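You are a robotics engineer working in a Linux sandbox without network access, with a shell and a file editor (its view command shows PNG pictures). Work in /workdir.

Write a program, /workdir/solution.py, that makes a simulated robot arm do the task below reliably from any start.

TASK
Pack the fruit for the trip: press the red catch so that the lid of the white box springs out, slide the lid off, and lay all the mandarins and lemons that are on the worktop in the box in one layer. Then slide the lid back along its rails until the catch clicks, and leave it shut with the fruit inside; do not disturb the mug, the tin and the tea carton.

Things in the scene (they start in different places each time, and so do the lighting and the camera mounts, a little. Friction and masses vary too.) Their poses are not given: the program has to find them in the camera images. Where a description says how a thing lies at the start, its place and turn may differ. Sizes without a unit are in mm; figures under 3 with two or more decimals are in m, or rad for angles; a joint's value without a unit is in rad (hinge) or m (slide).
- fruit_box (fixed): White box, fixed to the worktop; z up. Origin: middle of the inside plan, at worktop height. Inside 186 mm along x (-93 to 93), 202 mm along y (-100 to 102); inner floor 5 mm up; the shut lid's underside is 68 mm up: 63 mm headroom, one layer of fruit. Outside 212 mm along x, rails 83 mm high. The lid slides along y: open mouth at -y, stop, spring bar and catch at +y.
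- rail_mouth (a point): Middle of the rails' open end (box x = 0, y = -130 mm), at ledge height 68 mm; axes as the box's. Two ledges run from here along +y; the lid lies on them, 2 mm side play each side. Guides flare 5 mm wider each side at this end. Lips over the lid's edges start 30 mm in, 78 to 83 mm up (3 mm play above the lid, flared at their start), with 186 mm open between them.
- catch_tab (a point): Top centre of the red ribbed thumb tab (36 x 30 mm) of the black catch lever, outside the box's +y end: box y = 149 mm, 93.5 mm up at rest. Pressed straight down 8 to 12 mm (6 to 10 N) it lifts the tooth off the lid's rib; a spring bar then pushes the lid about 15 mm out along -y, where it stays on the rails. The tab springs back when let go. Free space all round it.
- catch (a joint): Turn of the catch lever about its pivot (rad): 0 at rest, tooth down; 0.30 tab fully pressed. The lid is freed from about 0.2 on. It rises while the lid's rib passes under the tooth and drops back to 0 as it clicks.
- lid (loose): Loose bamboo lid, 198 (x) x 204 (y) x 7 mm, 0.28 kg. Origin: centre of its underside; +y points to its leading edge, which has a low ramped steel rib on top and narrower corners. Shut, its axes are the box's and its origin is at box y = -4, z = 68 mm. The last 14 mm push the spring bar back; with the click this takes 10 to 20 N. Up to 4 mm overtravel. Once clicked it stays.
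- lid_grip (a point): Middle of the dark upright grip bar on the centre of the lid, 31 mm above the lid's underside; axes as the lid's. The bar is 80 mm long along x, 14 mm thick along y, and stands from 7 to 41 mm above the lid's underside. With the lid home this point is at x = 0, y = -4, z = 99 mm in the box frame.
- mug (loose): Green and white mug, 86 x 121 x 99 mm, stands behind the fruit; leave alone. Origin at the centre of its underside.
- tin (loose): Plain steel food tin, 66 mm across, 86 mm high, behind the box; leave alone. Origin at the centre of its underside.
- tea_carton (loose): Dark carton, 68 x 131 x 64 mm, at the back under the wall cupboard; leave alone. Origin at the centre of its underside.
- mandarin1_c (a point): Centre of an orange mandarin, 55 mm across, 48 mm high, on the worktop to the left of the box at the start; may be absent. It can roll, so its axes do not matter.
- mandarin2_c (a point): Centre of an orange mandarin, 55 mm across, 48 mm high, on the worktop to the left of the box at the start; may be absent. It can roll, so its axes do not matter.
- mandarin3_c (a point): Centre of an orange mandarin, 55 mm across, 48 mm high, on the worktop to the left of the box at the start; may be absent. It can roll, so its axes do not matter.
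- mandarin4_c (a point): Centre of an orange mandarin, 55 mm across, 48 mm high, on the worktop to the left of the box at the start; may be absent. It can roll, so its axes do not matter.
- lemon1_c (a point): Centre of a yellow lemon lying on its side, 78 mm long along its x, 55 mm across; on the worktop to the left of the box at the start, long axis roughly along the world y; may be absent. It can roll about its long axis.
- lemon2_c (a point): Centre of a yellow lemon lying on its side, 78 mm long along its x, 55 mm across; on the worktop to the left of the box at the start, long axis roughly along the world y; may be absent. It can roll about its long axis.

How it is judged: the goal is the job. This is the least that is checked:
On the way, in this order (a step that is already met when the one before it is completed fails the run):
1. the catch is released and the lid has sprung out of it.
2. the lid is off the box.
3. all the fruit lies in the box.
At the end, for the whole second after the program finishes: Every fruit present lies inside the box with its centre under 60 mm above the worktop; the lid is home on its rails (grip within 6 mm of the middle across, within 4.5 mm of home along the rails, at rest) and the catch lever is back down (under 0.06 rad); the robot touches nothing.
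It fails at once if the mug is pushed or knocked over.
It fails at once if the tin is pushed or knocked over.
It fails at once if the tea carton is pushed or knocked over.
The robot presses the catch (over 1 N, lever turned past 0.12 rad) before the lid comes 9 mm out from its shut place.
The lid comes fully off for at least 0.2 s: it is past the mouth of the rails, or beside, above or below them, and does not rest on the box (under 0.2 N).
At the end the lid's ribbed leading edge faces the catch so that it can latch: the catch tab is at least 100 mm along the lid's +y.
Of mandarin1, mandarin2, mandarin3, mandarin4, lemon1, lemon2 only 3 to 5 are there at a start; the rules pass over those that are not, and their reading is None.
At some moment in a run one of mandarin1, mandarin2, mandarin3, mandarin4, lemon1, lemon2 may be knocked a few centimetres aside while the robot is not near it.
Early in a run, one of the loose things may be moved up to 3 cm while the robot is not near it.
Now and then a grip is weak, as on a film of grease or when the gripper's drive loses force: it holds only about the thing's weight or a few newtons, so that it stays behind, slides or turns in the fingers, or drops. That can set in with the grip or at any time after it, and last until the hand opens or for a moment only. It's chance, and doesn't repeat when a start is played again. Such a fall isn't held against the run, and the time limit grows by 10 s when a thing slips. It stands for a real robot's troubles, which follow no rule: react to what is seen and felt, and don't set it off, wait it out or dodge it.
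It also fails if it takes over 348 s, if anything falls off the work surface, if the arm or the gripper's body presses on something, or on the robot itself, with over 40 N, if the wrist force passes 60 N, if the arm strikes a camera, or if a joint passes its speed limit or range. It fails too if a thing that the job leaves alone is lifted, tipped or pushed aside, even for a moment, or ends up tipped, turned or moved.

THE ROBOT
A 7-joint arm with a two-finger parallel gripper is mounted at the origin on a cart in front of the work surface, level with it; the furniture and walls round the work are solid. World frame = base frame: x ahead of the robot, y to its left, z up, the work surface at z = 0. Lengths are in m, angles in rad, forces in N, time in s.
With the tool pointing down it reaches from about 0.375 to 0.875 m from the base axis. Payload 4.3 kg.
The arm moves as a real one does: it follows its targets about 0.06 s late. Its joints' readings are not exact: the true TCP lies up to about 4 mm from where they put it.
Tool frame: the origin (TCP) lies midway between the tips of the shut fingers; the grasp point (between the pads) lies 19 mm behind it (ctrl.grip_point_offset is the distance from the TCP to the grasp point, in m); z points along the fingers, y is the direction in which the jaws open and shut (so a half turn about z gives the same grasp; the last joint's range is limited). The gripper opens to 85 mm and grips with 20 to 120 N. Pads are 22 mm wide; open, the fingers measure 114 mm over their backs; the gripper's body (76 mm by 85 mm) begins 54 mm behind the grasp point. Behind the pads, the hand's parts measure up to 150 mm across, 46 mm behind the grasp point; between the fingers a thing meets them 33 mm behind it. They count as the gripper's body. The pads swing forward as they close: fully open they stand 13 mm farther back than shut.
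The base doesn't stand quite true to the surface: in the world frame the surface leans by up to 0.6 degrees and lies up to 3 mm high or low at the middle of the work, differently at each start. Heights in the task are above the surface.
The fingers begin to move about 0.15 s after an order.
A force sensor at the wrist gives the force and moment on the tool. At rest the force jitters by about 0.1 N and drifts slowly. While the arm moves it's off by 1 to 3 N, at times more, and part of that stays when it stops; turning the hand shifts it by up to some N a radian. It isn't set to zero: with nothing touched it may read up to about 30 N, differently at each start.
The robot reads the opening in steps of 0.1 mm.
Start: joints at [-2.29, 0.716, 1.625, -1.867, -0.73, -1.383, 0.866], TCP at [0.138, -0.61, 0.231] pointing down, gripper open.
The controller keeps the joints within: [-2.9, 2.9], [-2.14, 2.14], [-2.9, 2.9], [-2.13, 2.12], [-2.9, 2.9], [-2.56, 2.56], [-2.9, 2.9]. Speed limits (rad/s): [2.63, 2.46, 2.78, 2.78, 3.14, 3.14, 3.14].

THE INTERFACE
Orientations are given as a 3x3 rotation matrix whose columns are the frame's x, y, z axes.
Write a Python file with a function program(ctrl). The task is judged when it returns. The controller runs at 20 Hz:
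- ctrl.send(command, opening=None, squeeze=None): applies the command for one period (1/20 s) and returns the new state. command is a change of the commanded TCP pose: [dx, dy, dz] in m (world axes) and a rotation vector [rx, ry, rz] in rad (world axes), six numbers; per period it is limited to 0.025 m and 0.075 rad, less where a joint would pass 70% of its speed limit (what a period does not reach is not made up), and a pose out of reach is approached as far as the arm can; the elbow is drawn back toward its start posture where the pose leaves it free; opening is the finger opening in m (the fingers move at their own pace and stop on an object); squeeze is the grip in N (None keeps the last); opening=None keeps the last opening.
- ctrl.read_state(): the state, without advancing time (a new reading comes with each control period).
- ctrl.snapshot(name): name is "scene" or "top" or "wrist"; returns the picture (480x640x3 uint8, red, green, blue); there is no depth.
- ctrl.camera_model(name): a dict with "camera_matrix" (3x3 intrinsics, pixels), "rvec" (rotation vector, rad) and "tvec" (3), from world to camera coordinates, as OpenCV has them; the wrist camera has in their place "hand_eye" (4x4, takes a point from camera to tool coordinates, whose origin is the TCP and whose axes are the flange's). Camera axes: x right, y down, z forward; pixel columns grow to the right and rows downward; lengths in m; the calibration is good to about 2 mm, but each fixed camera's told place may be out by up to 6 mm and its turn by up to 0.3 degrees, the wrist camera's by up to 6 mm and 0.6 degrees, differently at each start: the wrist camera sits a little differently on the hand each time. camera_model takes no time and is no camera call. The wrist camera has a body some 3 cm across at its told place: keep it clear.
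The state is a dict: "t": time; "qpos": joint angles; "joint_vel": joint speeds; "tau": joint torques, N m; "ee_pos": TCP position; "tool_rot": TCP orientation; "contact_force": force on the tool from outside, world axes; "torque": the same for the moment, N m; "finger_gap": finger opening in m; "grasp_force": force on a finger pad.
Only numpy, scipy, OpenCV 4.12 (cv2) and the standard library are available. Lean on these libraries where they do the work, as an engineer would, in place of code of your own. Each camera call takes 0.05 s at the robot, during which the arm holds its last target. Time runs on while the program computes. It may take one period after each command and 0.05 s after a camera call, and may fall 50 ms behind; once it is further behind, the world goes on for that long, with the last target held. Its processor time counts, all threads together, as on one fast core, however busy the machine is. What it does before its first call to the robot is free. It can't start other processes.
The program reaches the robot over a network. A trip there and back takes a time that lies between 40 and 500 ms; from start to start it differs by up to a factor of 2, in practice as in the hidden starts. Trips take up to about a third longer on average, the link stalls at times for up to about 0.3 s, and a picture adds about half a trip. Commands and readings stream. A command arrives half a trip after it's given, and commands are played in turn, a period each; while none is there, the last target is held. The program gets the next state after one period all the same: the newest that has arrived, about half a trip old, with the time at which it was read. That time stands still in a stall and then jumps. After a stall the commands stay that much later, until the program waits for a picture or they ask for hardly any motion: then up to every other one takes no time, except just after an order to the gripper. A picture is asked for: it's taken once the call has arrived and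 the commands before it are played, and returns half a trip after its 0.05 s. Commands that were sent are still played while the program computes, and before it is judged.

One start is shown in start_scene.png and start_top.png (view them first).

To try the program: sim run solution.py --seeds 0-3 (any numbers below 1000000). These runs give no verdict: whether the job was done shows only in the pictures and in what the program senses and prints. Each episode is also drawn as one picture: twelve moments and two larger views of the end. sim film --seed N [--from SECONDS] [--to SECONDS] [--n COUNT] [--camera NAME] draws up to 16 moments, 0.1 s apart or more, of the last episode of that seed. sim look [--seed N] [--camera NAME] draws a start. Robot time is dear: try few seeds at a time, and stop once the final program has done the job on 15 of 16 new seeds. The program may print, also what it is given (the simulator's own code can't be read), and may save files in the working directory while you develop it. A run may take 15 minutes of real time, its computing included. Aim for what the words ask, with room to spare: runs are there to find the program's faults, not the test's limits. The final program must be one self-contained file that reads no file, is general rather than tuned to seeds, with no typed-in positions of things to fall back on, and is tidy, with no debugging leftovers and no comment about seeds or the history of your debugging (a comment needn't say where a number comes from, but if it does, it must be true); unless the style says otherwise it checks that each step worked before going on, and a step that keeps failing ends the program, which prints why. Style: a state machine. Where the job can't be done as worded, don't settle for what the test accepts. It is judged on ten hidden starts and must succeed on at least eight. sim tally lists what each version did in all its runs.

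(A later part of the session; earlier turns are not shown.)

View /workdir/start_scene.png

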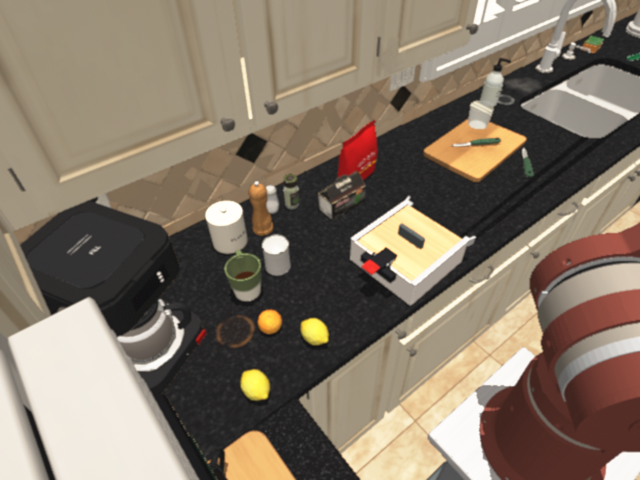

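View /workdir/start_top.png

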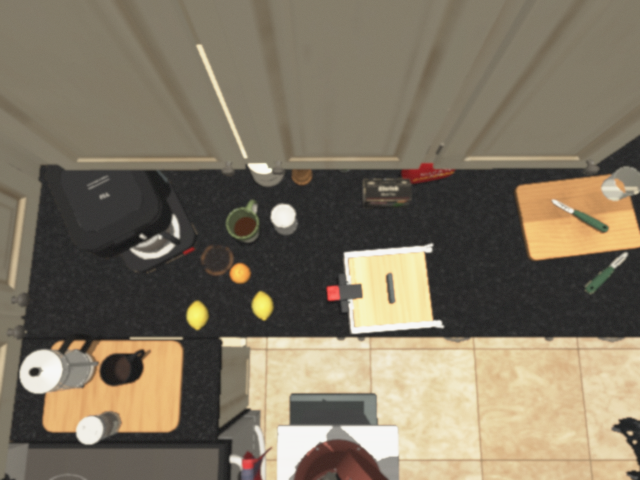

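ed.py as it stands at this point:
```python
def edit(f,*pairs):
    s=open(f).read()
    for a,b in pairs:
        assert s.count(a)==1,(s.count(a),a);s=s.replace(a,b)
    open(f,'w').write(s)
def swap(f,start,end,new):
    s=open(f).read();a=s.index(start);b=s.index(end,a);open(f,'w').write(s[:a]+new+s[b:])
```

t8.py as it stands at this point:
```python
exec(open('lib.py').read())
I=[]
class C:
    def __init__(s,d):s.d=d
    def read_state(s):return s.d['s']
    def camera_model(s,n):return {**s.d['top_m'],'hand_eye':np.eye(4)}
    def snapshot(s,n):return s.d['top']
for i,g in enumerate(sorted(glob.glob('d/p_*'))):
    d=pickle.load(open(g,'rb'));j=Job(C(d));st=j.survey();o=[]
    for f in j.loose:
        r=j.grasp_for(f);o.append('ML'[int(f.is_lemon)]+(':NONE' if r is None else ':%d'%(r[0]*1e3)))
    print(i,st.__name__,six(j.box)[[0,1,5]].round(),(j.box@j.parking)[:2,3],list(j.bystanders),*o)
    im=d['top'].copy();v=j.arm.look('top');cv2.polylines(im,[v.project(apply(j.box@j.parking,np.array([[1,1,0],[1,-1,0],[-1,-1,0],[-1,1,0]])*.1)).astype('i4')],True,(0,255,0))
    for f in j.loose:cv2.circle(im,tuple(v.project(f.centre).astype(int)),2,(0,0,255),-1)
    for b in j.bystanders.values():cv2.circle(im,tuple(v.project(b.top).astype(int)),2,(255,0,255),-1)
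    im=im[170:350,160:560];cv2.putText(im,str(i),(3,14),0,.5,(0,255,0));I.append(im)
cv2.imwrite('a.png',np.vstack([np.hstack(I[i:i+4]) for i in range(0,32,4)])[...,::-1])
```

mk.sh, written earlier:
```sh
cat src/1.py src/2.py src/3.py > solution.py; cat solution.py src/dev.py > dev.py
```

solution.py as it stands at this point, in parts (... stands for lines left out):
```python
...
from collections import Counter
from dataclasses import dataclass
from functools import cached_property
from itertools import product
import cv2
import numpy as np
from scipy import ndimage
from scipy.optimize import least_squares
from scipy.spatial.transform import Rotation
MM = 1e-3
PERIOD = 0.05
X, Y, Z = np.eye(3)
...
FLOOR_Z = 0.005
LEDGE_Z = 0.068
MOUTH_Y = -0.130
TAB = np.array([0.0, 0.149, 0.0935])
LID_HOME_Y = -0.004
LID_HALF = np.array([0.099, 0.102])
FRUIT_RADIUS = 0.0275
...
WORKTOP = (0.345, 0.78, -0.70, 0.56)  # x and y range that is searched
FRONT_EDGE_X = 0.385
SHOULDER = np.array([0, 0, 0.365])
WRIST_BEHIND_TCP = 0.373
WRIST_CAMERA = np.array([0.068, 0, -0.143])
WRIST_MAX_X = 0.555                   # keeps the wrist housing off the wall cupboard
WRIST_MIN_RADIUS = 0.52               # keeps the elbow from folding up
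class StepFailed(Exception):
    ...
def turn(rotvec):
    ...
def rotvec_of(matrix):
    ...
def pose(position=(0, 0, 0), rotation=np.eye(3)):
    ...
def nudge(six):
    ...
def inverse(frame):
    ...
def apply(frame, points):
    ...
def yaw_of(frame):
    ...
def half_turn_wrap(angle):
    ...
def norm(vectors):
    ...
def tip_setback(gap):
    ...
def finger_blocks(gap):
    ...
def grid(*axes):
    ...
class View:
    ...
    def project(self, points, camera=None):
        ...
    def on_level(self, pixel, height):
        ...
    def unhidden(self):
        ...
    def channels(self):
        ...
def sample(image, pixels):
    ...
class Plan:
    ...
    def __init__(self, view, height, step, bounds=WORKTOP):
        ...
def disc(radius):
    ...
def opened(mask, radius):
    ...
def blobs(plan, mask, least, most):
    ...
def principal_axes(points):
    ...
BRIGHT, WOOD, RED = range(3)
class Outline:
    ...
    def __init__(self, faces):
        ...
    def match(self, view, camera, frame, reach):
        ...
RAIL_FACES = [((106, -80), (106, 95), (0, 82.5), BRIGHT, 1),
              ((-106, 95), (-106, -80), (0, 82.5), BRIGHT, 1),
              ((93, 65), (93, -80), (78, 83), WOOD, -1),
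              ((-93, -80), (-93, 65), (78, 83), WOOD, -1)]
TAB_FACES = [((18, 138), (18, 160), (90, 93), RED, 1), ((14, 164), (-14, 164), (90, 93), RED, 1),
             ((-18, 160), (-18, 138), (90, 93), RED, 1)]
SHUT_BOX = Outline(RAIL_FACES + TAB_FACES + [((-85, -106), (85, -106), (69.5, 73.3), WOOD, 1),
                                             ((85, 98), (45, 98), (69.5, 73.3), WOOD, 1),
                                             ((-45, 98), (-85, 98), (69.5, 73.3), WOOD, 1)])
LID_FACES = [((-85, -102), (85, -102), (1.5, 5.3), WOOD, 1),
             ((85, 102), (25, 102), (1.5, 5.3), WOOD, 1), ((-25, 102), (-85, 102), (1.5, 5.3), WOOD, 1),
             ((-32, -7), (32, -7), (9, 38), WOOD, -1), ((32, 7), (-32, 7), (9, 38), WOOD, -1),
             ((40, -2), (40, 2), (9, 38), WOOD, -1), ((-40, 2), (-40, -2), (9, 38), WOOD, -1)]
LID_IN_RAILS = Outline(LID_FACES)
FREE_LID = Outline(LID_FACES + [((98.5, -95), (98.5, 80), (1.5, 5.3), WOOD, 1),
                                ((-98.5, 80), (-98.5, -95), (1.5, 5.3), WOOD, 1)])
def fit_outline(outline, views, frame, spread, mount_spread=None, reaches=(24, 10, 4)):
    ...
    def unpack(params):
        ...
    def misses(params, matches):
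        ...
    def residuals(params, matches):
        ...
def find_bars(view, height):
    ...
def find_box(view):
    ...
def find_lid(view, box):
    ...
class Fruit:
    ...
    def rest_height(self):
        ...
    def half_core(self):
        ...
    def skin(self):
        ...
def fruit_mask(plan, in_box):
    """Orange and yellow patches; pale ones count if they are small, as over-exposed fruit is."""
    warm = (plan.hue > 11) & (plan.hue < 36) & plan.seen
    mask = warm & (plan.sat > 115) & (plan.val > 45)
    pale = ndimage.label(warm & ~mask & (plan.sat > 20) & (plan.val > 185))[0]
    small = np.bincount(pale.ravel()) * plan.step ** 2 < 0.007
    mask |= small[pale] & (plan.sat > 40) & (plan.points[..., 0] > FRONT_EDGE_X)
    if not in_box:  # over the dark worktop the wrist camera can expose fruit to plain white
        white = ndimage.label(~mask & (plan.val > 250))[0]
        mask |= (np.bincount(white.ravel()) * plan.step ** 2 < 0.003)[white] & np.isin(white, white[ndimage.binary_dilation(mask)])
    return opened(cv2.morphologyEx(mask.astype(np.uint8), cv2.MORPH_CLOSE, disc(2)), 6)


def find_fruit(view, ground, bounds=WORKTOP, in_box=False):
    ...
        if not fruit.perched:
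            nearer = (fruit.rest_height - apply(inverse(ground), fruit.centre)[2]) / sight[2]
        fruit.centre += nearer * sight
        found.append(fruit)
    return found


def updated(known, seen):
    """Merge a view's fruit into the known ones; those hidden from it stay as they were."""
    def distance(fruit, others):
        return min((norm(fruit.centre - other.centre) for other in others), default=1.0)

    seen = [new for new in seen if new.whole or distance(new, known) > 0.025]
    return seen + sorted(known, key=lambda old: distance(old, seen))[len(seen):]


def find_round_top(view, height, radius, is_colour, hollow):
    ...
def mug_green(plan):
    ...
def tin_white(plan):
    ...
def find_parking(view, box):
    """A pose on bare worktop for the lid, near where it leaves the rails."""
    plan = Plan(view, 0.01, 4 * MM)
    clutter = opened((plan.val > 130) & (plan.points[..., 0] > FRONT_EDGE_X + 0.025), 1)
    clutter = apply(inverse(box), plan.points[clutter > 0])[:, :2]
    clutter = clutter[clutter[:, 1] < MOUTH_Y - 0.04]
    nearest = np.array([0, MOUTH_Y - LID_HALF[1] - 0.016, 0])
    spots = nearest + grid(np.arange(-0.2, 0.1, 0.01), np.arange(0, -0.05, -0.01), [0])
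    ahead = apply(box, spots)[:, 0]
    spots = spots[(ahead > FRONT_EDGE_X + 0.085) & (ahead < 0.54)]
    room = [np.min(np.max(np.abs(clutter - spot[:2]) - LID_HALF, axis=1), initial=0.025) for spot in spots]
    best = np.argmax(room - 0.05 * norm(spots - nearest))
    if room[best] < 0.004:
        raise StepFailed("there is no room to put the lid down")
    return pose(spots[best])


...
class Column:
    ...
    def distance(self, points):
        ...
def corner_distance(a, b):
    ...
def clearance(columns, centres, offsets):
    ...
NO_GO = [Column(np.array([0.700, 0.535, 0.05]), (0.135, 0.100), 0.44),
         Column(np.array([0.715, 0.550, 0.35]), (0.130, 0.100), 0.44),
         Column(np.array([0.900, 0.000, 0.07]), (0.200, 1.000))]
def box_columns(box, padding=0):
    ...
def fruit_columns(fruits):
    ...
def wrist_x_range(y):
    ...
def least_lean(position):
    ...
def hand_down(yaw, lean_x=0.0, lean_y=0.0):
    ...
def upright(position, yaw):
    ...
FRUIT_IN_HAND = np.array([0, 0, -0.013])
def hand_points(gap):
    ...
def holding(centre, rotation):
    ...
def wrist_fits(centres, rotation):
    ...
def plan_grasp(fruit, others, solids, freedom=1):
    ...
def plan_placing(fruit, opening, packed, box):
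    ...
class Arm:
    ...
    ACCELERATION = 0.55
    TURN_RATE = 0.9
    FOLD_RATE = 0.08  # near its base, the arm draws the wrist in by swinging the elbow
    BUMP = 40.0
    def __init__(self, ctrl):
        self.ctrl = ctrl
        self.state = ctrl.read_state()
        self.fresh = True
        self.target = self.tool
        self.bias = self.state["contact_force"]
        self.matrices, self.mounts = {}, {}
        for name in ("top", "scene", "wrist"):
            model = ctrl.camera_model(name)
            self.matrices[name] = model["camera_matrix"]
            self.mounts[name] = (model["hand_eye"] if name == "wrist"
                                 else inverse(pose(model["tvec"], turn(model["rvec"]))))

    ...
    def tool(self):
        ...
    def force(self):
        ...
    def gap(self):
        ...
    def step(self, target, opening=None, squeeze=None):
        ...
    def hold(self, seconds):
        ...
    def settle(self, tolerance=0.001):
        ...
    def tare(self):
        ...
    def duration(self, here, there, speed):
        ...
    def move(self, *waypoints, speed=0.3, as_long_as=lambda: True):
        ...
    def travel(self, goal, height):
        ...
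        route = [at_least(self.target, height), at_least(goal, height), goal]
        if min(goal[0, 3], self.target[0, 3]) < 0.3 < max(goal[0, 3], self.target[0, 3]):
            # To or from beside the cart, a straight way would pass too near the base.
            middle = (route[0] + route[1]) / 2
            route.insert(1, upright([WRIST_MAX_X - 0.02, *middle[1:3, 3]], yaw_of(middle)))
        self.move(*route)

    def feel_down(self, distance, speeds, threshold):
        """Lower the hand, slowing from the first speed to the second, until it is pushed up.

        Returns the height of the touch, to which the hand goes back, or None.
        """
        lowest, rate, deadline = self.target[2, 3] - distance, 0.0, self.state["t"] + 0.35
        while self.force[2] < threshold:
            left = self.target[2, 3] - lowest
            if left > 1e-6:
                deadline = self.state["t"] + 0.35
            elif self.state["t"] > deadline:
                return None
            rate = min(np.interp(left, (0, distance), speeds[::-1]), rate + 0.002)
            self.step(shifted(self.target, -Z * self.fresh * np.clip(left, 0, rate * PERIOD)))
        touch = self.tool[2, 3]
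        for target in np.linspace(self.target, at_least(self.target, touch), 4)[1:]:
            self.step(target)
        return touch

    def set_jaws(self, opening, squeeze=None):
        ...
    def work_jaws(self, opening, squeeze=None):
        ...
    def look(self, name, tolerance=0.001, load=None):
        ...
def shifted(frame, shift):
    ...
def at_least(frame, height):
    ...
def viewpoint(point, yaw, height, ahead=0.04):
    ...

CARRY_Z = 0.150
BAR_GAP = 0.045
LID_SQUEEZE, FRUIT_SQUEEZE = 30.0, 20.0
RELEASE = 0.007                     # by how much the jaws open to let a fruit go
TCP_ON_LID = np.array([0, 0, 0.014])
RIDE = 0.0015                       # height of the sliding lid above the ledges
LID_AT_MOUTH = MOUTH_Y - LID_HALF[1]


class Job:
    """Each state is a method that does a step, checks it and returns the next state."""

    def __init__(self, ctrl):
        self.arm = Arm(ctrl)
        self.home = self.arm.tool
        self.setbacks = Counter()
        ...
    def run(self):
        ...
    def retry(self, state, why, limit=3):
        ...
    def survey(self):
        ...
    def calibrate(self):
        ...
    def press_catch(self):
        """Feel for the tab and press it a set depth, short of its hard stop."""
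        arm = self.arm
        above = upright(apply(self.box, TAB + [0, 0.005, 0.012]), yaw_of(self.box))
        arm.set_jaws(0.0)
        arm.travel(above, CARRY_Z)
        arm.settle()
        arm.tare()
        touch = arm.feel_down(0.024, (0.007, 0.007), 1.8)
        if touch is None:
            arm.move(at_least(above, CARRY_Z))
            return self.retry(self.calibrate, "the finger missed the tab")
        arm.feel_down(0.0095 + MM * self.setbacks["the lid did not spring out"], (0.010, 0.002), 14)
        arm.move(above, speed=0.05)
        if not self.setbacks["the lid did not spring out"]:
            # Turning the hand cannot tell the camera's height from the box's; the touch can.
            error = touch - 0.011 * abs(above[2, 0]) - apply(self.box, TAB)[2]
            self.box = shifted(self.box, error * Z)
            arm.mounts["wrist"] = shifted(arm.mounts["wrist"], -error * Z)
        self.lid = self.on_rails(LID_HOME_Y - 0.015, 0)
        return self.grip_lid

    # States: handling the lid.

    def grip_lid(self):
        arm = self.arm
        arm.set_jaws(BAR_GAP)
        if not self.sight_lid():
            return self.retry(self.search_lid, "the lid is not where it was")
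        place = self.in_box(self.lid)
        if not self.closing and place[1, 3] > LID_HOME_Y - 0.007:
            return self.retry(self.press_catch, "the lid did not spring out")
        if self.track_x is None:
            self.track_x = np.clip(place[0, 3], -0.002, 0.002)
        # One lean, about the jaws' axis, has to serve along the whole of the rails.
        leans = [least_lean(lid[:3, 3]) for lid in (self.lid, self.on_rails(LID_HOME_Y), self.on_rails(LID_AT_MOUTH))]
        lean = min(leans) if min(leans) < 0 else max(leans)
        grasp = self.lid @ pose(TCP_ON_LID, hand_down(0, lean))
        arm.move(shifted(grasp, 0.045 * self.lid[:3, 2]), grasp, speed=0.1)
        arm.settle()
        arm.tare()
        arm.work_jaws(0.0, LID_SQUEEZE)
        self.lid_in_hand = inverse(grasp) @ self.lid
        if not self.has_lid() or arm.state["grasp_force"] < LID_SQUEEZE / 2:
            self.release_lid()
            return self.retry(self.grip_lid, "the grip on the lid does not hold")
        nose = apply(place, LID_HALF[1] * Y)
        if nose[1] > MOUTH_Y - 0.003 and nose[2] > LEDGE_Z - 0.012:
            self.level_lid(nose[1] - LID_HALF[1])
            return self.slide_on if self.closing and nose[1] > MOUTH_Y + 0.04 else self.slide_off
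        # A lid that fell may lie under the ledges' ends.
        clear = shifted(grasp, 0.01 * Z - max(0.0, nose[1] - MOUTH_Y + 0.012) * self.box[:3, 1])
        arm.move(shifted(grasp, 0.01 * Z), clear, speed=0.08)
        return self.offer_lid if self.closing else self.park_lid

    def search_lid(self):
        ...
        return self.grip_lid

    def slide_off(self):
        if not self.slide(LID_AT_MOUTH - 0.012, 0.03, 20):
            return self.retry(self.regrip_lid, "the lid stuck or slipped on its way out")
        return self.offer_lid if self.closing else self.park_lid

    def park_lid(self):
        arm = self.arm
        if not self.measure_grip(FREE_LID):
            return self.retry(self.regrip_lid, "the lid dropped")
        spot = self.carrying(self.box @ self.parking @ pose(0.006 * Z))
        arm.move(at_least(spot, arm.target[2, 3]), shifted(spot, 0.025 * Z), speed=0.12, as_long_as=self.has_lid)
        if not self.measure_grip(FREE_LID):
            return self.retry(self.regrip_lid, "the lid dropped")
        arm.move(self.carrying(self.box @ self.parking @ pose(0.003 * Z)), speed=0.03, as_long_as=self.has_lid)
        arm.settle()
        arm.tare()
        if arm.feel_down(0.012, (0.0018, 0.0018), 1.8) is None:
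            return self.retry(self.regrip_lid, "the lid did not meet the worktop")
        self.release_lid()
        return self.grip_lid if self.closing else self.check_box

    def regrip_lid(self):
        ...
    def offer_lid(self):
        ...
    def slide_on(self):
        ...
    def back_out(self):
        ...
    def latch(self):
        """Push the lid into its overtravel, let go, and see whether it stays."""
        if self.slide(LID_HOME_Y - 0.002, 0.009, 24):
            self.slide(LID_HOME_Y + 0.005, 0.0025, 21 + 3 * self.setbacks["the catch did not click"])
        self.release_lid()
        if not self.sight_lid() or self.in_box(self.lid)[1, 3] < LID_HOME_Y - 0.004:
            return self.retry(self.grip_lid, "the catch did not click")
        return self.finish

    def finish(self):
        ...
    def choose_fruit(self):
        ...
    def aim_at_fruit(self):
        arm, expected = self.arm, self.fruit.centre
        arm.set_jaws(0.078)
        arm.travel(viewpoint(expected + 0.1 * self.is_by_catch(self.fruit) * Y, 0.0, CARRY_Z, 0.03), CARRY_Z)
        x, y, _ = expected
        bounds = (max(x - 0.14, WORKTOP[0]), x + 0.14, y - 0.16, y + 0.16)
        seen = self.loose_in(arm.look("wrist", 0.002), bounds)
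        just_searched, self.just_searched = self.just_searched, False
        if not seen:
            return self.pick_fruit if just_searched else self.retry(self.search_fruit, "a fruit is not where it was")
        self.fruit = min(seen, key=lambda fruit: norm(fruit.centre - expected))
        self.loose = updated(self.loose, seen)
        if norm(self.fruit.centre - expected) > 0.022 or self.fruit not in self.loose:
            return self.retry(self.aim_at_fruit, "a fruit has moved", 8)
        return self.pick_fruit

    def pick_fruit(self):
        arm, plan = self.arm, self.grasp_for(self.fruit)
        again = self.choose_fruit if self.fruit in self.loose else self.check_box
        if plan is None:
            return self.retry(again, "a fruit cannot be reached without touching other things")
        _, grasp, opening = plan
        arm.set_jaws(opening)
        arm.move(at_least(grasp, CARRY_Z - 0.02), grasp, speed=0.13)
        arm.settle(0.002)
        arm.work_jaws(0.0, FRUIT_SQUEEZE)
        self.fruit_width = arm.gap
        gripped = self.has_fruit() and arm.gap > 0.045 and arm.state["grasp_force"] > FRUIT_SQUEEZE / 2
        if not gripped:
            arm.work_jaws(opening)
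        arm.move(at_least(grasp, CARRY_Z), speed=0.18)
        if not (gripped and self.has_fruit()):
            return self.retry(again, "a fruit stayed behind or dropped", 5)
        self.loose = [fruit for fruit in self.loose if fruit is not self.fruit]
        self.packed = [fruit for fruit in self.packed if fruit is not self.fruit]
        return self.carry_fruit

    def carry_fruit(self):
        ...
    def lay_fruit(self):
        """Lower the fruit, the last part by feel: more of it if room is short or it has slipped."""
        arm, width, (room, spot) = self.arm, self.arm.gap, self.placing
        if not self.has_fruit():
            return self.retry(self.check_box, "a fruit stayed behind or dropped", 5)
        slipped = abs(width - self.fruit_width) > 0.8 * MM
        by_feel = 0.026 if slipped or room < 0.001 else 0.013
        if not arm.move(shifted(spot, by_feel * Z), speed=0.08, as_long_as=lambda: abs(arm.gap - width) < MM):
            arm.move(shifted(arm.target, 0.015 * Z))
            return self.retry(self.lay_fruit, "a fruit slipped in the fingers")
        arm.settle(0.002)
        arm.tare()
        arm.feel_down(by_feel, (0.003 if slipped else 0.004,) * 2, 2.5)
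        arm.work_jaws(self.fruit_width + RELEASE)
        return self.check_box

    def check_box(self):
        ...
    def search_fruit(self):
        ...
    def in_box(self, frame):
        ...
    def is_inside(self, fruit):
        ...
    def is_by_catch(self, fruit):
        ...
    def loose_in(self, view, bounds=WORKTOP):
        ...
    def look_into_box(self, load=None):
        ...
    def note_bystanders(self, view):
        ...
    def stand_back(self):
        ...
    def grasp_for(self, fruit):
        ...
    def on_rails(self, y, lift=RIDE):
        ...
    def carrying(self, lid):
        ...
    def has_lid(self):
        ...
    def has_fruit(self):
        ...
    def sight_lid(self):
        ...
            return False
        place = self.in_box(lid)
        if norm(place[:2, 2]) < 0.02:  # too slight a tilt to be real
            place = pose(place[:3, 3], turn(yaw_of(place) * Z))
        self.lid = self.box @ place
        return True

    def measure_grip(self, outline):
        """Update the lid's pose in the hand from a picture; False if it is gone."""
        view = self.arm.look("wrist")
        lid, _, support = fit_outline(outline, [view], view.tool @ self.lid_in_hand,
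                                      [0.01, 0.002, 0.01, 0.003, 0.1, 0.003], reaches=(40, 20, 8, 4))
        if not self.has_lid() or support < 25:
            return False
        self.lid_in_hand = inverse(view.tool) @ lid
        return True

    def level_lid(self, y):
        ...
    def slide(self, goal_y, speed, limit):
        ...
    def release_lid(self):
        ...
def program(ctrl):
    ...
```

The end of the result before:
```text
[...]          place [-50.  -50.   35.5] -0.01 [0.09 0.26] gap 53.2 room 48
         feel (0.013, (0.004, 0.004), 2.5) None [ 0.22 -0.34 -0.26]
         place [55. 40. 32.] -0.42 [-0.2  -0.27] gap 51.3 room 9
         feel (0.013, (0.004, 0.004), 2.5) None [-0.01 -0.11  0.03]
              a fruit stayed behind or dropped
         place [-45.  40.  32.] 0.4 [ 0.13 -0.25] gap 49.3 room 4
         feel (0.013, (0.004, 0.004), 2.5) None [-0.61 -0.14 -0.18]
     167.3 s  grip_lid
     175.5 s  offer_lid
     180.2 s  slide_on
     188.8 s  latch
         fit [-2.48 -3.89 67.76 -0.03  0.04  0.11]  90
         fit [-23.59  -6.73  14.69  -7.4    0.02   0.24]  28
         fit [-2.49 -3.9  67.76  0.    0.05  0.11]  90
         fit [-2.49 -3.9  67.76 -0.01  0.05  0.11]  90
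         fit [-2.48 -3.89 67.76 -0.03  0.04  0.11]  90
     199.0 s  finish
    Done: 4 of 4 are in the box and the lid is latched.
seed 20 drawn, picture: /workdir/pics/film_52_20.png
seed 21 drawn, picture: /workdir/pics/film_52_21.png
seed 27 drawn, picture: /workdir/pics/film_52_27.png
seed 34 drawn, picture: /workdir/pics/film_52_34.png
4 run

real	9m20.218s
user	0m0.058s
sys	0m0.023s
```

```bash
cd /workdir; sed -n '/^seed 34: ran/,$p' o.txt | grep -B6 -A8 'stayed'|cut -c1-150; python3 -c "
exec(open('lib.py').read())
d=load(526304);peaks(d,22);L=d['log']
for i in range(1,len(L)):
    t=L[i][1]['t']
    if 50<t<165 and L[i][1]['finger_gap']<.04<=L[i-1][1]['finger_gap']: trace(d,t-2,t+.1,3);print()
for T,s,b in L[::3]:
    if 50<s['t']<165 and .2<s['grasp_force']<12: print(round(s['t'],1),round(s['finger_gap']*1e3,1),round(s['grasp_force'],1),end=' | ')
"
```

View /workdir/pics/film_52_34.png

```text
         fruit [(64, -56, 29, 'M')]
      76.5 s  choose_fruit
         fruit [(-39, 432, 28, 'L'), (80, 425, 24, 'M'), (92, 510, 24, 'M')]
      76.8 s  aim_at_fruit
         fruit [(-39, 434, 27, 'L')]
      80.4 s  pick_fruit
              a fruit stayed behind or dropped
      86.4 s  choose_fruit
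         fruit [(80, 425, 24, 'M'), (92, 510, 24, 'M'), (65, -58, 24, 'M'), (-53, 427, 28, 'L')]
      86.7 s  aim_at_fruit
         fruit [(-35, 431, 27, 'L'), (-110, 592, 24, 'M')]
      88.1 s  pick_fruit
      92.9 s  carry_fruit
         fruit [(63, -55, 29, 'M')]
         place [-50.  -50.   35.5] -0.01 [0.09 0.26] gap 53.2 room 48
--
         fruit [(-54, -58, 32, 'L'), (64, -56, 29, 'M'), (58, 40, 29, 'M')]
     133.1 s  choose_fruit
         fruit [(92, 510, 24, 'M')]
     133.4 s  aim_at_fruit
         fruit [(93, 513, 24, 'M')]
     138.0 s  pick_fruit
              a fruit stayed behind or dropped
     144.5 s  choose_fruit
         fruit [(-102, 699, 24, 'M'), (-54, -56, 24, 'M'), (65, -55, 24, 'M')]
     144.9 s  aim_at_fruit
         fruit [(90, 513, 24, 'M')]
     146.4 s  pick_fruit
     151.5 s  carry_fruit
         fruit [(-54, -58, 32, 'L'), (64, -56, 29, 'M'), (59, 41, 29, 'M')]
         place [-45.  40.  32.] 0.4 [ 0.13 -0.25] gap 49.3 room 4
  force t=83.8 [-2.   3.3 24.5]
  force t=91.2 [-1.7  1.6 25.6]
  force t=195.3 [  5.9 -25.3   0.1]
  vmax [1.11 1.27 1.62 0.47 1.15 1.19 1.62] at 153.4 q [-2.29  0.25  0.18 -2.12 -1.17 -1.41 -0.7 ] [ 0.33  1.06  1.81 -1.79 -0.14 -0.38  1.65]
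84.0 53.1 3.7 | 84.1 53.1 4.2 | 84.3 53.1 4.4 | 91.1 55.6 0.3 | 142.1 49.6 6.6 | 142.2 49.8 4.6 | 142.4 49.8 4.5 | 142.5 49.8 4.5 |
```

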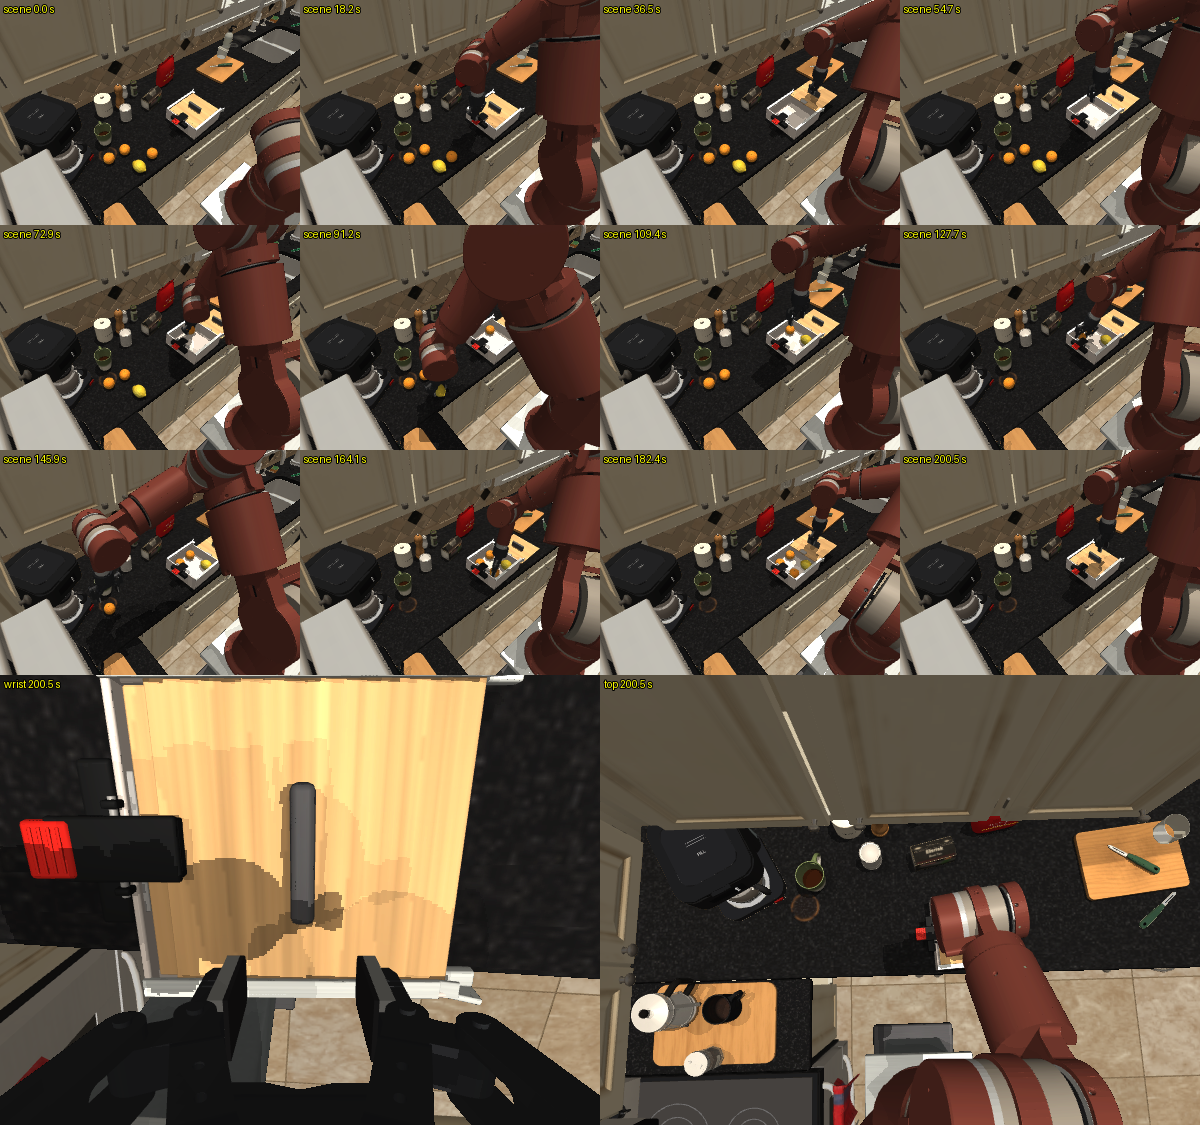

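```bash
cd /workdir; sed -n '/^seed 34: ran/,$p' o.txt | grep 'fruit \[' | head -4; python3 - <<'E'
from ed import *
edit('src/3.py',("""        self.fruit = min(seen, key=lambda fruit: norm(fruit.centre - expected))
        self.loose = updated(self.loose, seen)
        if norm(self.fruit.centre - expected) > 0.022 or self.fruit not in self.loose:
""","""        self.loose = updated(self.loose, seen)
        self.fruit = nearest(self.loose, nearest(seen, expected).centre)
        if norm(self.fruit.centre - expected) > 0.008:
"""),('"a fruit has moved", 8','"a fruit has moved", 12'),('("top", "scene", "wrist")','("top", "wrist")'),("def measure_grip(self, outline):","def measure_grip(self):"),("fit_outline(outline, [view], view.tool","fit_outline(FREE_LID, [view], view.tool"),
("""        _, grasp, opening = plan
        arm.set_jaws(opening)
        arm.move(at_least(grasp, CARRY_Z - 0.02), grasp, speed=0.13)
        arm.settle(0.002)
""","""        room, grasp, opening = plan
        by_feel = 0.035 if room < 0.002 else 0.0
        arm.set_jaws(opening)
        arm.move(at_least(grasp, CARRY_Z - 0.02), shifted(grasp, by_feel * Z), speed=0.13)
        arm.settle(0.002)
        if by_feel:
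            arm.tare()
            arm.feel_down(by_feel, 0.005, 5.0)
"""),
("""            return self.retry(again, "a fruit stayed behind or dropped", 5)""","""            return self.retry(again, "the grip on a fruit does not hold", 5)"""),('"a fruit stayed behind or dropped", 5','"a fruit dropped"'),
("""    def feel_down(self, distance, speeds, threshold):
        \"\"\"Lower the hand, slowing from the first speed to the second, until it is pushed up.
""","""    def feel_down(self, distance, speed, threshold, end_speed=None):
        \"\"\"Lower the hand until it is pushed up, pausing while no readings arrive.
"""),("speeds[::-1]","(end_speed or speed, speed)"),("(0.007, 0.007)","0.007"),("(0.0018, 0.0018)","0.0018"),("(0.003 if slipped else 0.004,) * 2","0.003 if slipped else 0.004"),
("""        arm.feel_down(0.0095 + MM * self.setbacks["the lid did not spring out"], (0.010, 0.002), 14)
""","""        failed_presses = self.setbacks[NOT_RELEASED]
        arm.feel_down(0.0095 + MM * failed_presses, 0.010, 14, end_speed=0.002)
"""),('if not self.setbacks["the lid did not spring out"]:','if not failed_presses:'),('self.press_catch, "the lid did not spring out"','self.press_catch, NOT_RELEASED'),
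('self.setbacks["the catch did not click"]','self.setbacks[NOT_LATCHED]'),('self.grip_lid, "the catch did not click"','self.grip_lid, NOT_LATCHED'),
("LID_AT_MOUTH = MOUTH_Y - LID_HALF[1]\n",'LID_AT_MOUTH = MOUTH_Y - LID_HALF[1]\nNOT_RELEASED = "the lid did not spring out"\nNOT_LATCHED = "the catch did not click"\n'),
("    def grip_lid(self):\n",'    def grip_lid(self):\n        """Take the lid by its bar wherever it lies, and choose how to go on from there."""\n'),
("    def park_lid(self):\n",'    def park_lid(self):\n        """Set the lid down beside the box, allowing for any slip in the fingers."""\n'))
s=open('src/3.py').read().replace('measure_grip(FREE_LID)','measure_grip()');open('src/3.py','w').write(s)
edit('src/2.py',("def updated(",'def nearest(fruits, point):\n    return min(fruits, key=lambda fruit: norm(fruit.centre - point))\n\n\ndef updated('),
("    nearest = np.array","    first_choice = np.array"),("spots = nearest +","spots = first_choice +"),("spots - nearest","spots - first_choice"),
("        mask |= (np.bincount(white.ravel()) * plan.step ** 2 < 0.003)[white] & np.isin","        small = np.bincount(white.ravel()) * plan.step ** 2 < 0.003\n        mask |= small[white] & np.isin"))
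E
sh mk.sh; awk 'length>120' solution.py; python3 t8.py | tail -3; sed -n '/^class Job/,$p' solution.py
```

```text
         fruit [(-42, 431, 28, 'L'), (78, 426, 24, 'M'), (88, 511, 24, 'M'), (-29, 338, 24, 'M'), (-104, 690, 24, 'M'), (-102, 723, 24, 'M'), (-107, 641, 24, 'M')]
         fruit []
         fruit [(-40, 432, 28, 'L'), (80, 425, 24, 'M'), (92, 510, 24, 'M'), (-39, 353, 24, 'M')]
         fruit [(-40, 434, 27, 'L'), (-40, 354, 24, 'M')]
29 calibrate [ 558. -154.   -1.] [ 0.54 -0.4 ] ['mug', 'tin'] L:31 M:12 M:24 M:23
30 calibrate [ 515. -126.   -4.] [ 0.5  -0.37] ['mug', 'tin'] L:56 M:32 M:14 M:17
31 calibrate [561. -98.   5.] [ 0.53 -0.35] ['mug', 'tin'] L:26 M:16 M:15 M:16 M:15
class Job:
    """Each state is a method that does a step, checks it and returns the next state."""

    def __init__(self, ctrl):
        self.arm = Arm(ctrl)
        self.home = self.arm.tool
        self.setbacks = Counter()
        self.box = None
        self.parking = None       # where the lid waits, in the box frame
        self.bystanders = {}
        self.total = self.lost = 0
        self.loose, self.packed = [], []
        self.fruit = None         # the one being handled
        self.fruit_width = 0.0
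        self.placing = None       # (room, tool pose) at which it is to be laid
        self.just_searched = False
        self.lid = None           # where the lid was last seen or left
        self.lid_in_hand = None
        self.track_x = None       # the line in the rails along which the lid came out
        self.closing = False

    def run(self):
        state = self.survey
        while state is not None:
            print(f"{self.arm.state['t']:6.1f} s  {state.__name__}")
            state = state()

    def retry(self, state, why, limit=3):
        self.setbacks[why] += 1
        if self.setbacks[why] > limit:
            raise StepFailed(why)
        print(f"          {why}")
        return state

    # States: finding the box and releasing the catch.

    def survey(self):
        view = self.arm.look("top")
        self.box = find_box(view)
        if self.box is None:
            return self.retry(self.survey, "the box is not in sight")
        self.parking = find_parking(view, self.box)
        self.note_bystanders(view)
        self.loose = [fruit for fruit in self.loose_in(view) if fruit.centre[1] > self.box[1, 3]]
        self.total = len(self.loose)
        if not self.loose or "mug" not in self.bystanders:
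            return self.retry(self.survey, "the fruit or the mug is not in sight")
        return self.calibrate

    def calibrate(self):
        """Fit the box's pose and the wrist camera's mounting to views from three sides."""
        arm, views = self.arm, []
        for swing, height in ((-0.9, 0.24), (0.0, 0.24), (0.9, 0.22)):
            arm.travel(viewpoint(apply(self.box, LEDGE_Z * Z), yaw_of(self.box) + swing, height), CARRY_Z)
            views.append(arm.look("wrist"))
        box, mount, support = fit_outline(SHUT_BOX, views, self.box, [0.01, 0.01, 0.003, 0.007, 0.007, 0.03],
                                          [0.003] * 3 + [0.006] * 3, (24, 12, 6, 3))
        if support < 70:
            return self.retry(self.calibrate, "the wrist camera does not make out the box")
        arm.mounts["wrist"] = arm.mounts["wrist"] @ mount
        arm.mounts["top"] = shifted(arm.mounts["top"], apply(box, TAB) - apply(self.box, TAB))
        self.box = box
        return self.press_catch

    def press_catch(self):
        """Feel for the tab and press it a set depth, short of its hard stop."""
        arm = self.arm
        above = upright(apply(self.box, TAB + [0, 0.005, 0.012]), yaw_of(self.box))
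        arm.set_jaws(0.0)
        arm.travel(above, CARRY_Z)
        arm.settle()
        arm.tare()
        touch = arm.feel_down(0.024, 0.007, 1.8)
        if touch is None:
            arm.move(at_least(above, CARRY_Z))
            return self.retry(self.calibrate, "the finger missed the tab")
        failed_presses = self.setbacks[NOT_RELEASED]
        arm.feel_down(0.0095 + MM * failed_presses, 0.010, 14, end_speed=0.002)
        arm.move(above, speed=0.05)
        if not failed_presses:
            # Turning the hand cannot tell the camera's height from the box's; the touch can.
            error = touch - 0.011 * abs(above[2, 0]) - apply(self.box, TAB)[2]
            self.box = shifted(self.box, error * Z)
            arm.mounts["wrist"] = shifted(arm.mounts["wrist"], -error * Z)
        self.lid = self.on_rails(LID_HOME_Y - 0.015, 0)
        return self.grip_lid

    # States: handling the lid.

    def grip_lid(self):
        """Take the lid by its bar wherever it lies, and choose how to go on from there."""
        arm = self.arm
        arm.set_jaws(BAR_GAP)
        if not self.sight_lid():
            return self.retry(self.search_lid, "the lid is not where it was")
        place = self.in_box(self.lid)
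        if not self.closing and place[1, 3] > LID_HOME_Y - 0.007:
            return self.retry(self.press_catch, NOT_RELEASED)
        if self.track_x is None:
            self.track_x = np.clip(place[0, 3], -0.002, 0.002)
        # One lean, about the jaws' axis, has to serve along the whole of the rails.
        leans = [least_lean(lid[:3, 3]) for lid in (self.lid, self.on_rails(LID_HOME_Y), self.on_rails(LID_AT_MOUTH))]
        lean = min(leans) if min(leans) < 0 else max(leans)
        grasp = self.lid @ pose(TCP_ON_LID, hand_down(0, lean))
        arm.move(shifted(grasp, 0.045 * self.lid[:3, 2]), grasp, speed=0.1)
        arm.settle()
        arm.tare()
        arm.work_jaws(0.0, LID_SQUEEZE)
        self.lid_in_hand = inverse(grasp) @ self.lid
        if not self.has_lid() or arm.state["grasp_force"] < LID_SQUEEZE / 2:
            self.release_lid()
            return self.retry(self.grip_lid, "the grip on the lid does not hold")
        nose = apply(place, LID_HALF[1] * Y)
        if nose[1] > MOUTH_Y - 0.003 and nose[2] > LEDGE_Z - 0.012:
            self.level_lid(nose[1] - LID_HALF[1])
            return self.slide_on if self.closing and nose[1] > MOUTH_Y + 0.04 else self.slide_off
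        # A lid that fell may lie under the ledges' ends.
        clear = shifted(grasp, 0.01 * Z - max(0.0, nose[1] - MOUTH_Y + 0.012) * self.box[:3, 1])
        arm.move(shifted(grasp, 0.01 * Z), clear, speed=0.08)
        return self.offer_lid if self.closing else self.park_lid

    def search_lid(self):
        self.stand_back()
        bars = find_bars(self.arm.look("top"), 0.05)
        if not bars:
            return self.retry(self.search_lid, "the lid is not in sight", 1)
        self.lid = min(bars, key=lambda bar: norm((bar - self.lid)[:3, 3]))
        return self.grip_lid

    def slide_off(self):
        if not self.slide(LID_AT_MOUTH - 0.012, 0.03, 20):
            return self.retry(self.regrip_lid, "the lid stuck or slipped on its way out")
        return self.offer_lid if self.closing else self.park_lid

    def park_lid(self):
        """Set the lid down beside the box, allowing for any slip in the fingers."""
        arm = self.arm
        if not self.measure_grip():
            return self.retry(self.regrip_lid, "the lid dropped")
        spot = self.carrying(self.box @ self.parking @ pose(0.006 * Z))
        arm.move(at_least(spot, arm.target[2, 3]), shifted(spot, 0.025 * Z), speed=0.12, as_long_as=self.has_lid)
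        if not self.measure_grip():
            return self.retry(self.regrip_lid, "the lid dropped")
        arm.move(self.carrying(self.box @ self.parking @ pose(0.003 * Z)), speed=0.03, as_long_as=self.has_lid)
        arm.settle()
        arm.tare()
        if arm.feel_down(0.012, 0.0018, 1.8) is None:
            return self.retry(self.regrip_lid, "the lid did not meet the worktop")
        self.release_lid()
        return self.grip_lid if self.closing else self.check_box

    def regrip_lid(self):
        self.release_lid()
        return self.grip_lid

    def offer_lid(self):
        """Bring the lid's leading edge over the ledges' ends and down to the rails."""
        arm, taken = self.arm, self.lid_in_hand
        before = self.carrying(self.on_rails(LID_AT_MOUTH - 0.012, 0.006))
        arm.move(at_least(arm.target, before[2, 3]), before, speed=0.12, as_long_as=self.has_lid)
        if not self.measure_grip():
            return self.retry(self.regrip_lid, "the lid dropped")
        slip = inverse(taken) @ self.lid_in_hand
        if norm(slip[:3, 3]) > 0.006 or norm(rotvec_of(slip)) > 0.04:
            return self.retry(self.park_lid, "the lid slipped in the fingers")
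        arm.move(self.carrying(self.on_rails(LID_AT_MOUTH + 0.010, 0.005)),
                 self.carrying(self.on_rails(LID_AT_MOUTH + 0.012)), speed=0.03)
        return self.slide_on

    def slide_on(self):
        if self.slide(LID_HOME_Y - 0.018, 0.03, 16) and self.has_lid():
            return self.latch
        return self.retry(self.back_out, "the lid stuck or slipped on its way in")

    def back_out(self):
        """Take the lid off again, and see whether fruit was in its way."""
        if not self.has_lid():
            return self.regrip_lid
        self.closing = False
        return self.slide_off

    def latch(self):
        """Push the lid into its overtravel, let go, and see whether it stays."""
        if self.slide(LID_HOME_Y - 0.002, 0.009, 24):
            self.slide(LID_HOME_Y + 0.005, 0.0025, 21 + 3 * self.setbacks[NOT_LATCHED])
        self.release_lid()
        if not self.sight_lid() or self.in_box(self.lid)[1, 3] < LID_HOME_Y - 0.004:
            return self.retry(self.grip_lid, NOT_LATCHED)
        return self.finish

    def finish(self):
        outcome = "Done" if len(self.packed) >= self.total else "Incomplete, as fruit went missing"
        print(f"{outcome}: {len(self.packed)} of {self.total} are in the box and the lid is latched.")

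    # States: packing the fruit.

    def choose_fruit(self):
        """Lemons go first, as they need the most room, unless they are hemmed in."""
        view = self.arm.look("top")
        self.note_bystanders(view)
        seen = self.loose_in(view)
        if len(seen) == len(self.loose):
            self.loose = seen
        queue = sorted(self.loose, key=lambda fruit: (not fruit.is_lemon, fruit.centre[0]))
        rooms = []
        for fruit in queue:
            grasp = self.grasp_for(fruit)
            rooms.append(-np.inf if grasp is None else grasp[0])
            if rooms[-1] > 0.003:
                break
        self.fruit = queue[np.argmax(rooms)]
        return self.aim_at_fruit

    def aim_at_fruit(self):
        arm, expected = self.arm, self.fruit.centre
        arm.set_jaws(0.078)
        arm.travel(viewpoint(expected + 0.1 * self.is_by_catch(self.fruit) * Y, 0.0, CARRY_Z, 0.03), CARRY_Z)
        x, y, _ = expected
        bounds = (max(x - 0.14, WORKTOP[0]), x + 0.14, y - 0.16, y + 0.16)
        seen = self.loose_in(arm.look("wrist", 0.002), bounds)
        just_searched, self.just_searched = self.just_searched, False
        if not seen:
            return self.pick_fruit if just_searched else self.retry(self.search_fruit, "a fruit is not where it was")
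        self.loose = updated(self.loose, seen)
        self.fruit = nearest(self.loose, nearest(seen, expected).centre)
        if norm(self.fruit.centre - expected) > 0.008:
            return self.retry(self.aim_at_fruit, "a fruit has moved", 12)
        return self.pick_fruit

    def pick_fruit(self):
        arm, plan = self.arm, self.grasp_for(self.fruit)
        again = self.choose_fruit if self.fruit in self.loose else self.check_box
        if plan is None:
            return self.retry(again, "a fruit cannot be reached without touching other things")
        room, grasp, opening = plan
        by_feel = 0.035 if room < 0.002 else 0.0
        arm.set_jaws(opening)
        arm.move(at_least(grasp, CARRY_Z - 0.02), shifted(grasp, by_feel * Z), speed=0.13)
        arm.settle(0.002)
        if by_feel:
            arm.tare()
            arm.feel_down(by_feel, 0.005, 5.0)
        arm.work_jaws(0.0, FRUIT_SQUEEZE)
        self.fruit_width = arm.gap
        gripped = self.has_fruit() and arm.gap > 0.045 and arm.state["grasp_force"] > FRUIT_SQUEEZE / 2
        if not gripped:
            arm.work_jaws(opening)
        arm.move(at_least(grasp, CARRY_Z), speed=0.18)
        if not (gripped and self.has_fruit()):
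            return self.retry(again, "the grip on a fruit does not hold", 5)
        self.loose = [fruit for fruit in self.loose if fruit is not self.fruit]
        self.packed = [fruit for fruit in self.packed if fruit is not self.fruit]
        return self.carry_fruit

    def carry_fruit(self):
        if self.packed:
            self.packed = updated(self.packed, self.look_into_box(FRUIT_IN_HAND + self.fruit.skin()))
        self.placing = plan_placing(self.fruit, self.fruit_width + RELEASE, self.packed, self.box)
        self.arm.move(at_least(self.placing[1], CARRY_Z - 0.02), speed=0.2)
        return self.lay_fruit

    def lay_fruit(self):
        """Lower the fruit, the last part by feel: more of it if room is short or it has slipped."""
        arm, width, (room, spot) = self.arm, self.arm.gap, self.placing
        if not self.has_fruit():
            return self.retry(self.check_box, "a fruit dropped")
        slipped = abs(width - self.fruit_width) > 0.8 * MM
        by_feel = 0.026 if slipped or room < 0.001 else 0.013
        if not arm.move(shifted(spot, by_feel * Z), speed=0.08, as_long_as=lambda: abs(arm.gap - width) < MM):
            arm.move(shifted(arm.target, 0.015 * Z))
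            return self.retry(self.lay_fruit, "a fruit slipped in the fingers")
        arm.settle(0.002)
        arm.tare()
        arm.feel_down(by_feel, 0.003 if slipped else 0.004, 2.5)
        arm.work_jaws(self.fruit_width + RELEASE)
        return self.check_box

    def check_box(self):
        """Count what lies in the box, and see that it is all in one layer."""
        self.packed = self.look_into_box()
        self.fruit = next((fruit for fruit in self.packed if fruit.perched), None)
        if self.fruit is not None:
            return self.retry(self.pick_fruit, "a fruit lies on top of the others")
        if len(self.packed) + len(self.loose) + self.lost < self.total:
            return self.retry(self.search_fruit, "a fruit is missing")
        if self.loose:
            return self.choose_fruit
        self.closing = True
        return self.grip_lid

    def search_fruit(self):
        """Look over the whole worktop; what is neither there nor in the box is lost."""
        self.stand_back()
        self.loose = self.loose_in(self.arm.look("top"))
        self.lost = max(0, self.total - len(self.packed) - len(self.loose))
        self.just_searched = True
        return self.choose_fruit if self.loose else self.check_box

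    # Helpers: looking.

    def in_box(self, frame):
        return inverse(self.box) @ frame

    def is_inside(self, fruit):
        return np.all(np.abs(apply(inverse(self.box), fruit.centre)[:2]) < 0.095)

    def is_by_catch(self, fruit):
        """Whether the catch lever may hide part of it from above."""
        return norm((apply(self.box, TAB) - fruit.centre)[:2]) < 0.06

    def loose_in(self, view, bounds=WORKTOP):
        return [fruit for fruit in find_fruit(view, self.box, bounds)
                if (fruit.whole or self.is_by_catch(fruit)) and not self.is_inside(fruit)
                and clearance(self.bystanders.values(), fruit.centre[None], np.zeros(3))[0] > 0]

    def look_into_box(self, load=None):
        floor = self.box @ pose(FLOOR_Z * Z)
        x, y, _ = floor[:3, 3]
        self.arm.travel(viewpoint(floor[:3, 3], yaw_of(floor), 0.22, 0.055), CARRY_Z - 0.02)
        view = self.arm.look("wrist", 0.002, load)
        fruits = find_fruit(view, floor, (x - 0.13, x + 0.13, y - 0.13, y + 0.13), in_box=True)
        return [fruit for fruit in fruits if self.is_inside(fruit)]

    def note_bystanders(self, view):
        for name, height, radius, colour, hollow in (("mug", 0.099, 0.043, mug_green, True),
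                                                     ("tin", 0.086, 0.033, tin_white, False)):
            top = find_round_top(view, self.box[2, 3] + height, radius, colour, hollow)
            if top is not None and (name not in self.bystanders or norm(top - self.bystanders[name].top) < 0.05):
                self.bystanders[name] = Column(top, radius=radius, rounding=0.006)

    def stand_back(self):
        """Swing the arm out of the top camera's sight of the worktop."""
        self.arm.travel(self.home, CARRY_Z + 0.03)

    def grasp_for(self, fruit):
        others = [other for other in self.loose + self.packed if other is not fruit]
        solids = NO_GO + box_columns(self.box, 20 * self.is_inside(fruit)) + list(self.bystanders.values())
        plan = plan_grasp(fruit, others, solids)
        return plan if plan and plan[0] > 0.006 else plan_grasp(fruit, others, solids, freedom=3)

    # Helpers: the lid.

    def on_rails(self, y, lift=RIDE):
        return self.box @ pose([self.track_x or 0, y, LEDGE_Z + lift])

    def carrying(self, lid):
        """The tool pose that puts the held lid at this pose."""
        return lid @ inverse(self.lid_in_hand)

    def has_lid(self):
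        return 0.010 < self.arm.gap < 0.020

    def has_fruit(self):
        return 0.030 < self.arm.gap < 0.066

    def sight_lid(self):
        """Look down on the lid and update its pose; False if it is not seen."""
        self.arm.travel(viewpoint(self.lid[:3, 3], yaw_of(self.box), CARRY_Z + 0.02), CARRY_Z)
        lid = find_lid(self.arm.look("wrist"), self.box)
        if lid is None:
            return False
        place = self.in_box(lid)
        if norm(place[:2, 2]) < 0.02:  # too slight a tilt to be real
            place = pose(place[:3, 3], turn(yaw_of(place) * Z))
        self.lid = self.box @ place
        return True

    def measure_grip(self):
        """Update the lid's pose in the hand from a picture; False if it is gone."""
        view = self.arm.look("wrist")
        lid, _, support = fit_outline(FREE_LID, [view], view.tool @ self.lid_in_hand,
                                      [0.01, 0.002, 0.01, 0.003, 0.1, 0.003], reaches=(40, 20, 8, 4))
        if not self.has_lid() or support < 25:
            return False
        self.lid_in_hand = inverse(view.tool) @ lid
        return True

    def level_lid(self, y):
        """Lift the gripped lid just off the ledges, first squaring it up if it hangs askew."""
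        if norm(rotvec_of(self.in_box(self.lid))) > 0.025:
            self.arm.move(self.carrying(self.on_rails(y)), speed=0.02)
        else:
            self.arm.move(shifted(self.arm.target, (RIDE + 0.5 * MM) * Z), speed=0.01)
        self.arm.settle()

    def slide(self, goal_y, speed, limit):
        """Run the lid along the rails, yielding sideways and in height to what is felt.

        Returns False if the grip is lost or the push along the rails passes the limit.
        """
        arm, axes = self.arm, self.box[:3, :3]
        way = goal_y - self.in_box(arm.target @ self.lid_in_hand)[1, 3]
        heading, left, rate = np.sign(way), abs(way), 0.0
        while left > 1e-6:
            force = arm.force @ axes
            if not self.has_lid() or -heading * force[1] > limit or norm(force) > limit + 15:
                lead = (arm.target - arm.tool)[:3, 3] @ axes[:, 1]
                arm.step(shifted(arm.target, -lead * axes[:, 1]))
                arm.hold(0.6)
                return False
            load = force - np.clip(force, -3.5, 3.5)
            wanted = min(speed / (1 + norm(load[::2]) / 3), np.sqrt(0.05 * left))
            rate = np.clip(wanted, rate - 0.008, rate + 0.0015)
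            advance = min(rate * PERIOD, left)
            left -= advance
            give = np.array([0.15, 0, 0.07]) * MM * PERIOD * load * arm.fresh
            arm.step(shifted(arm.target, axes @ (give + heading * advance * Y)))
        arm.hold(0.4)
        return True

    def release_lid(self):
        arm = self.arm
        self.lid = arm.tool @ self.lid_in_hand
        arm.work_jaws(BAR_GAP)


def program(ctrl):
    cv2.setNumThreads(1)
    try:
        Job(ctrl).run()
    except StepFailed as failure:
        print(f"Giving up: {failure}.")
```

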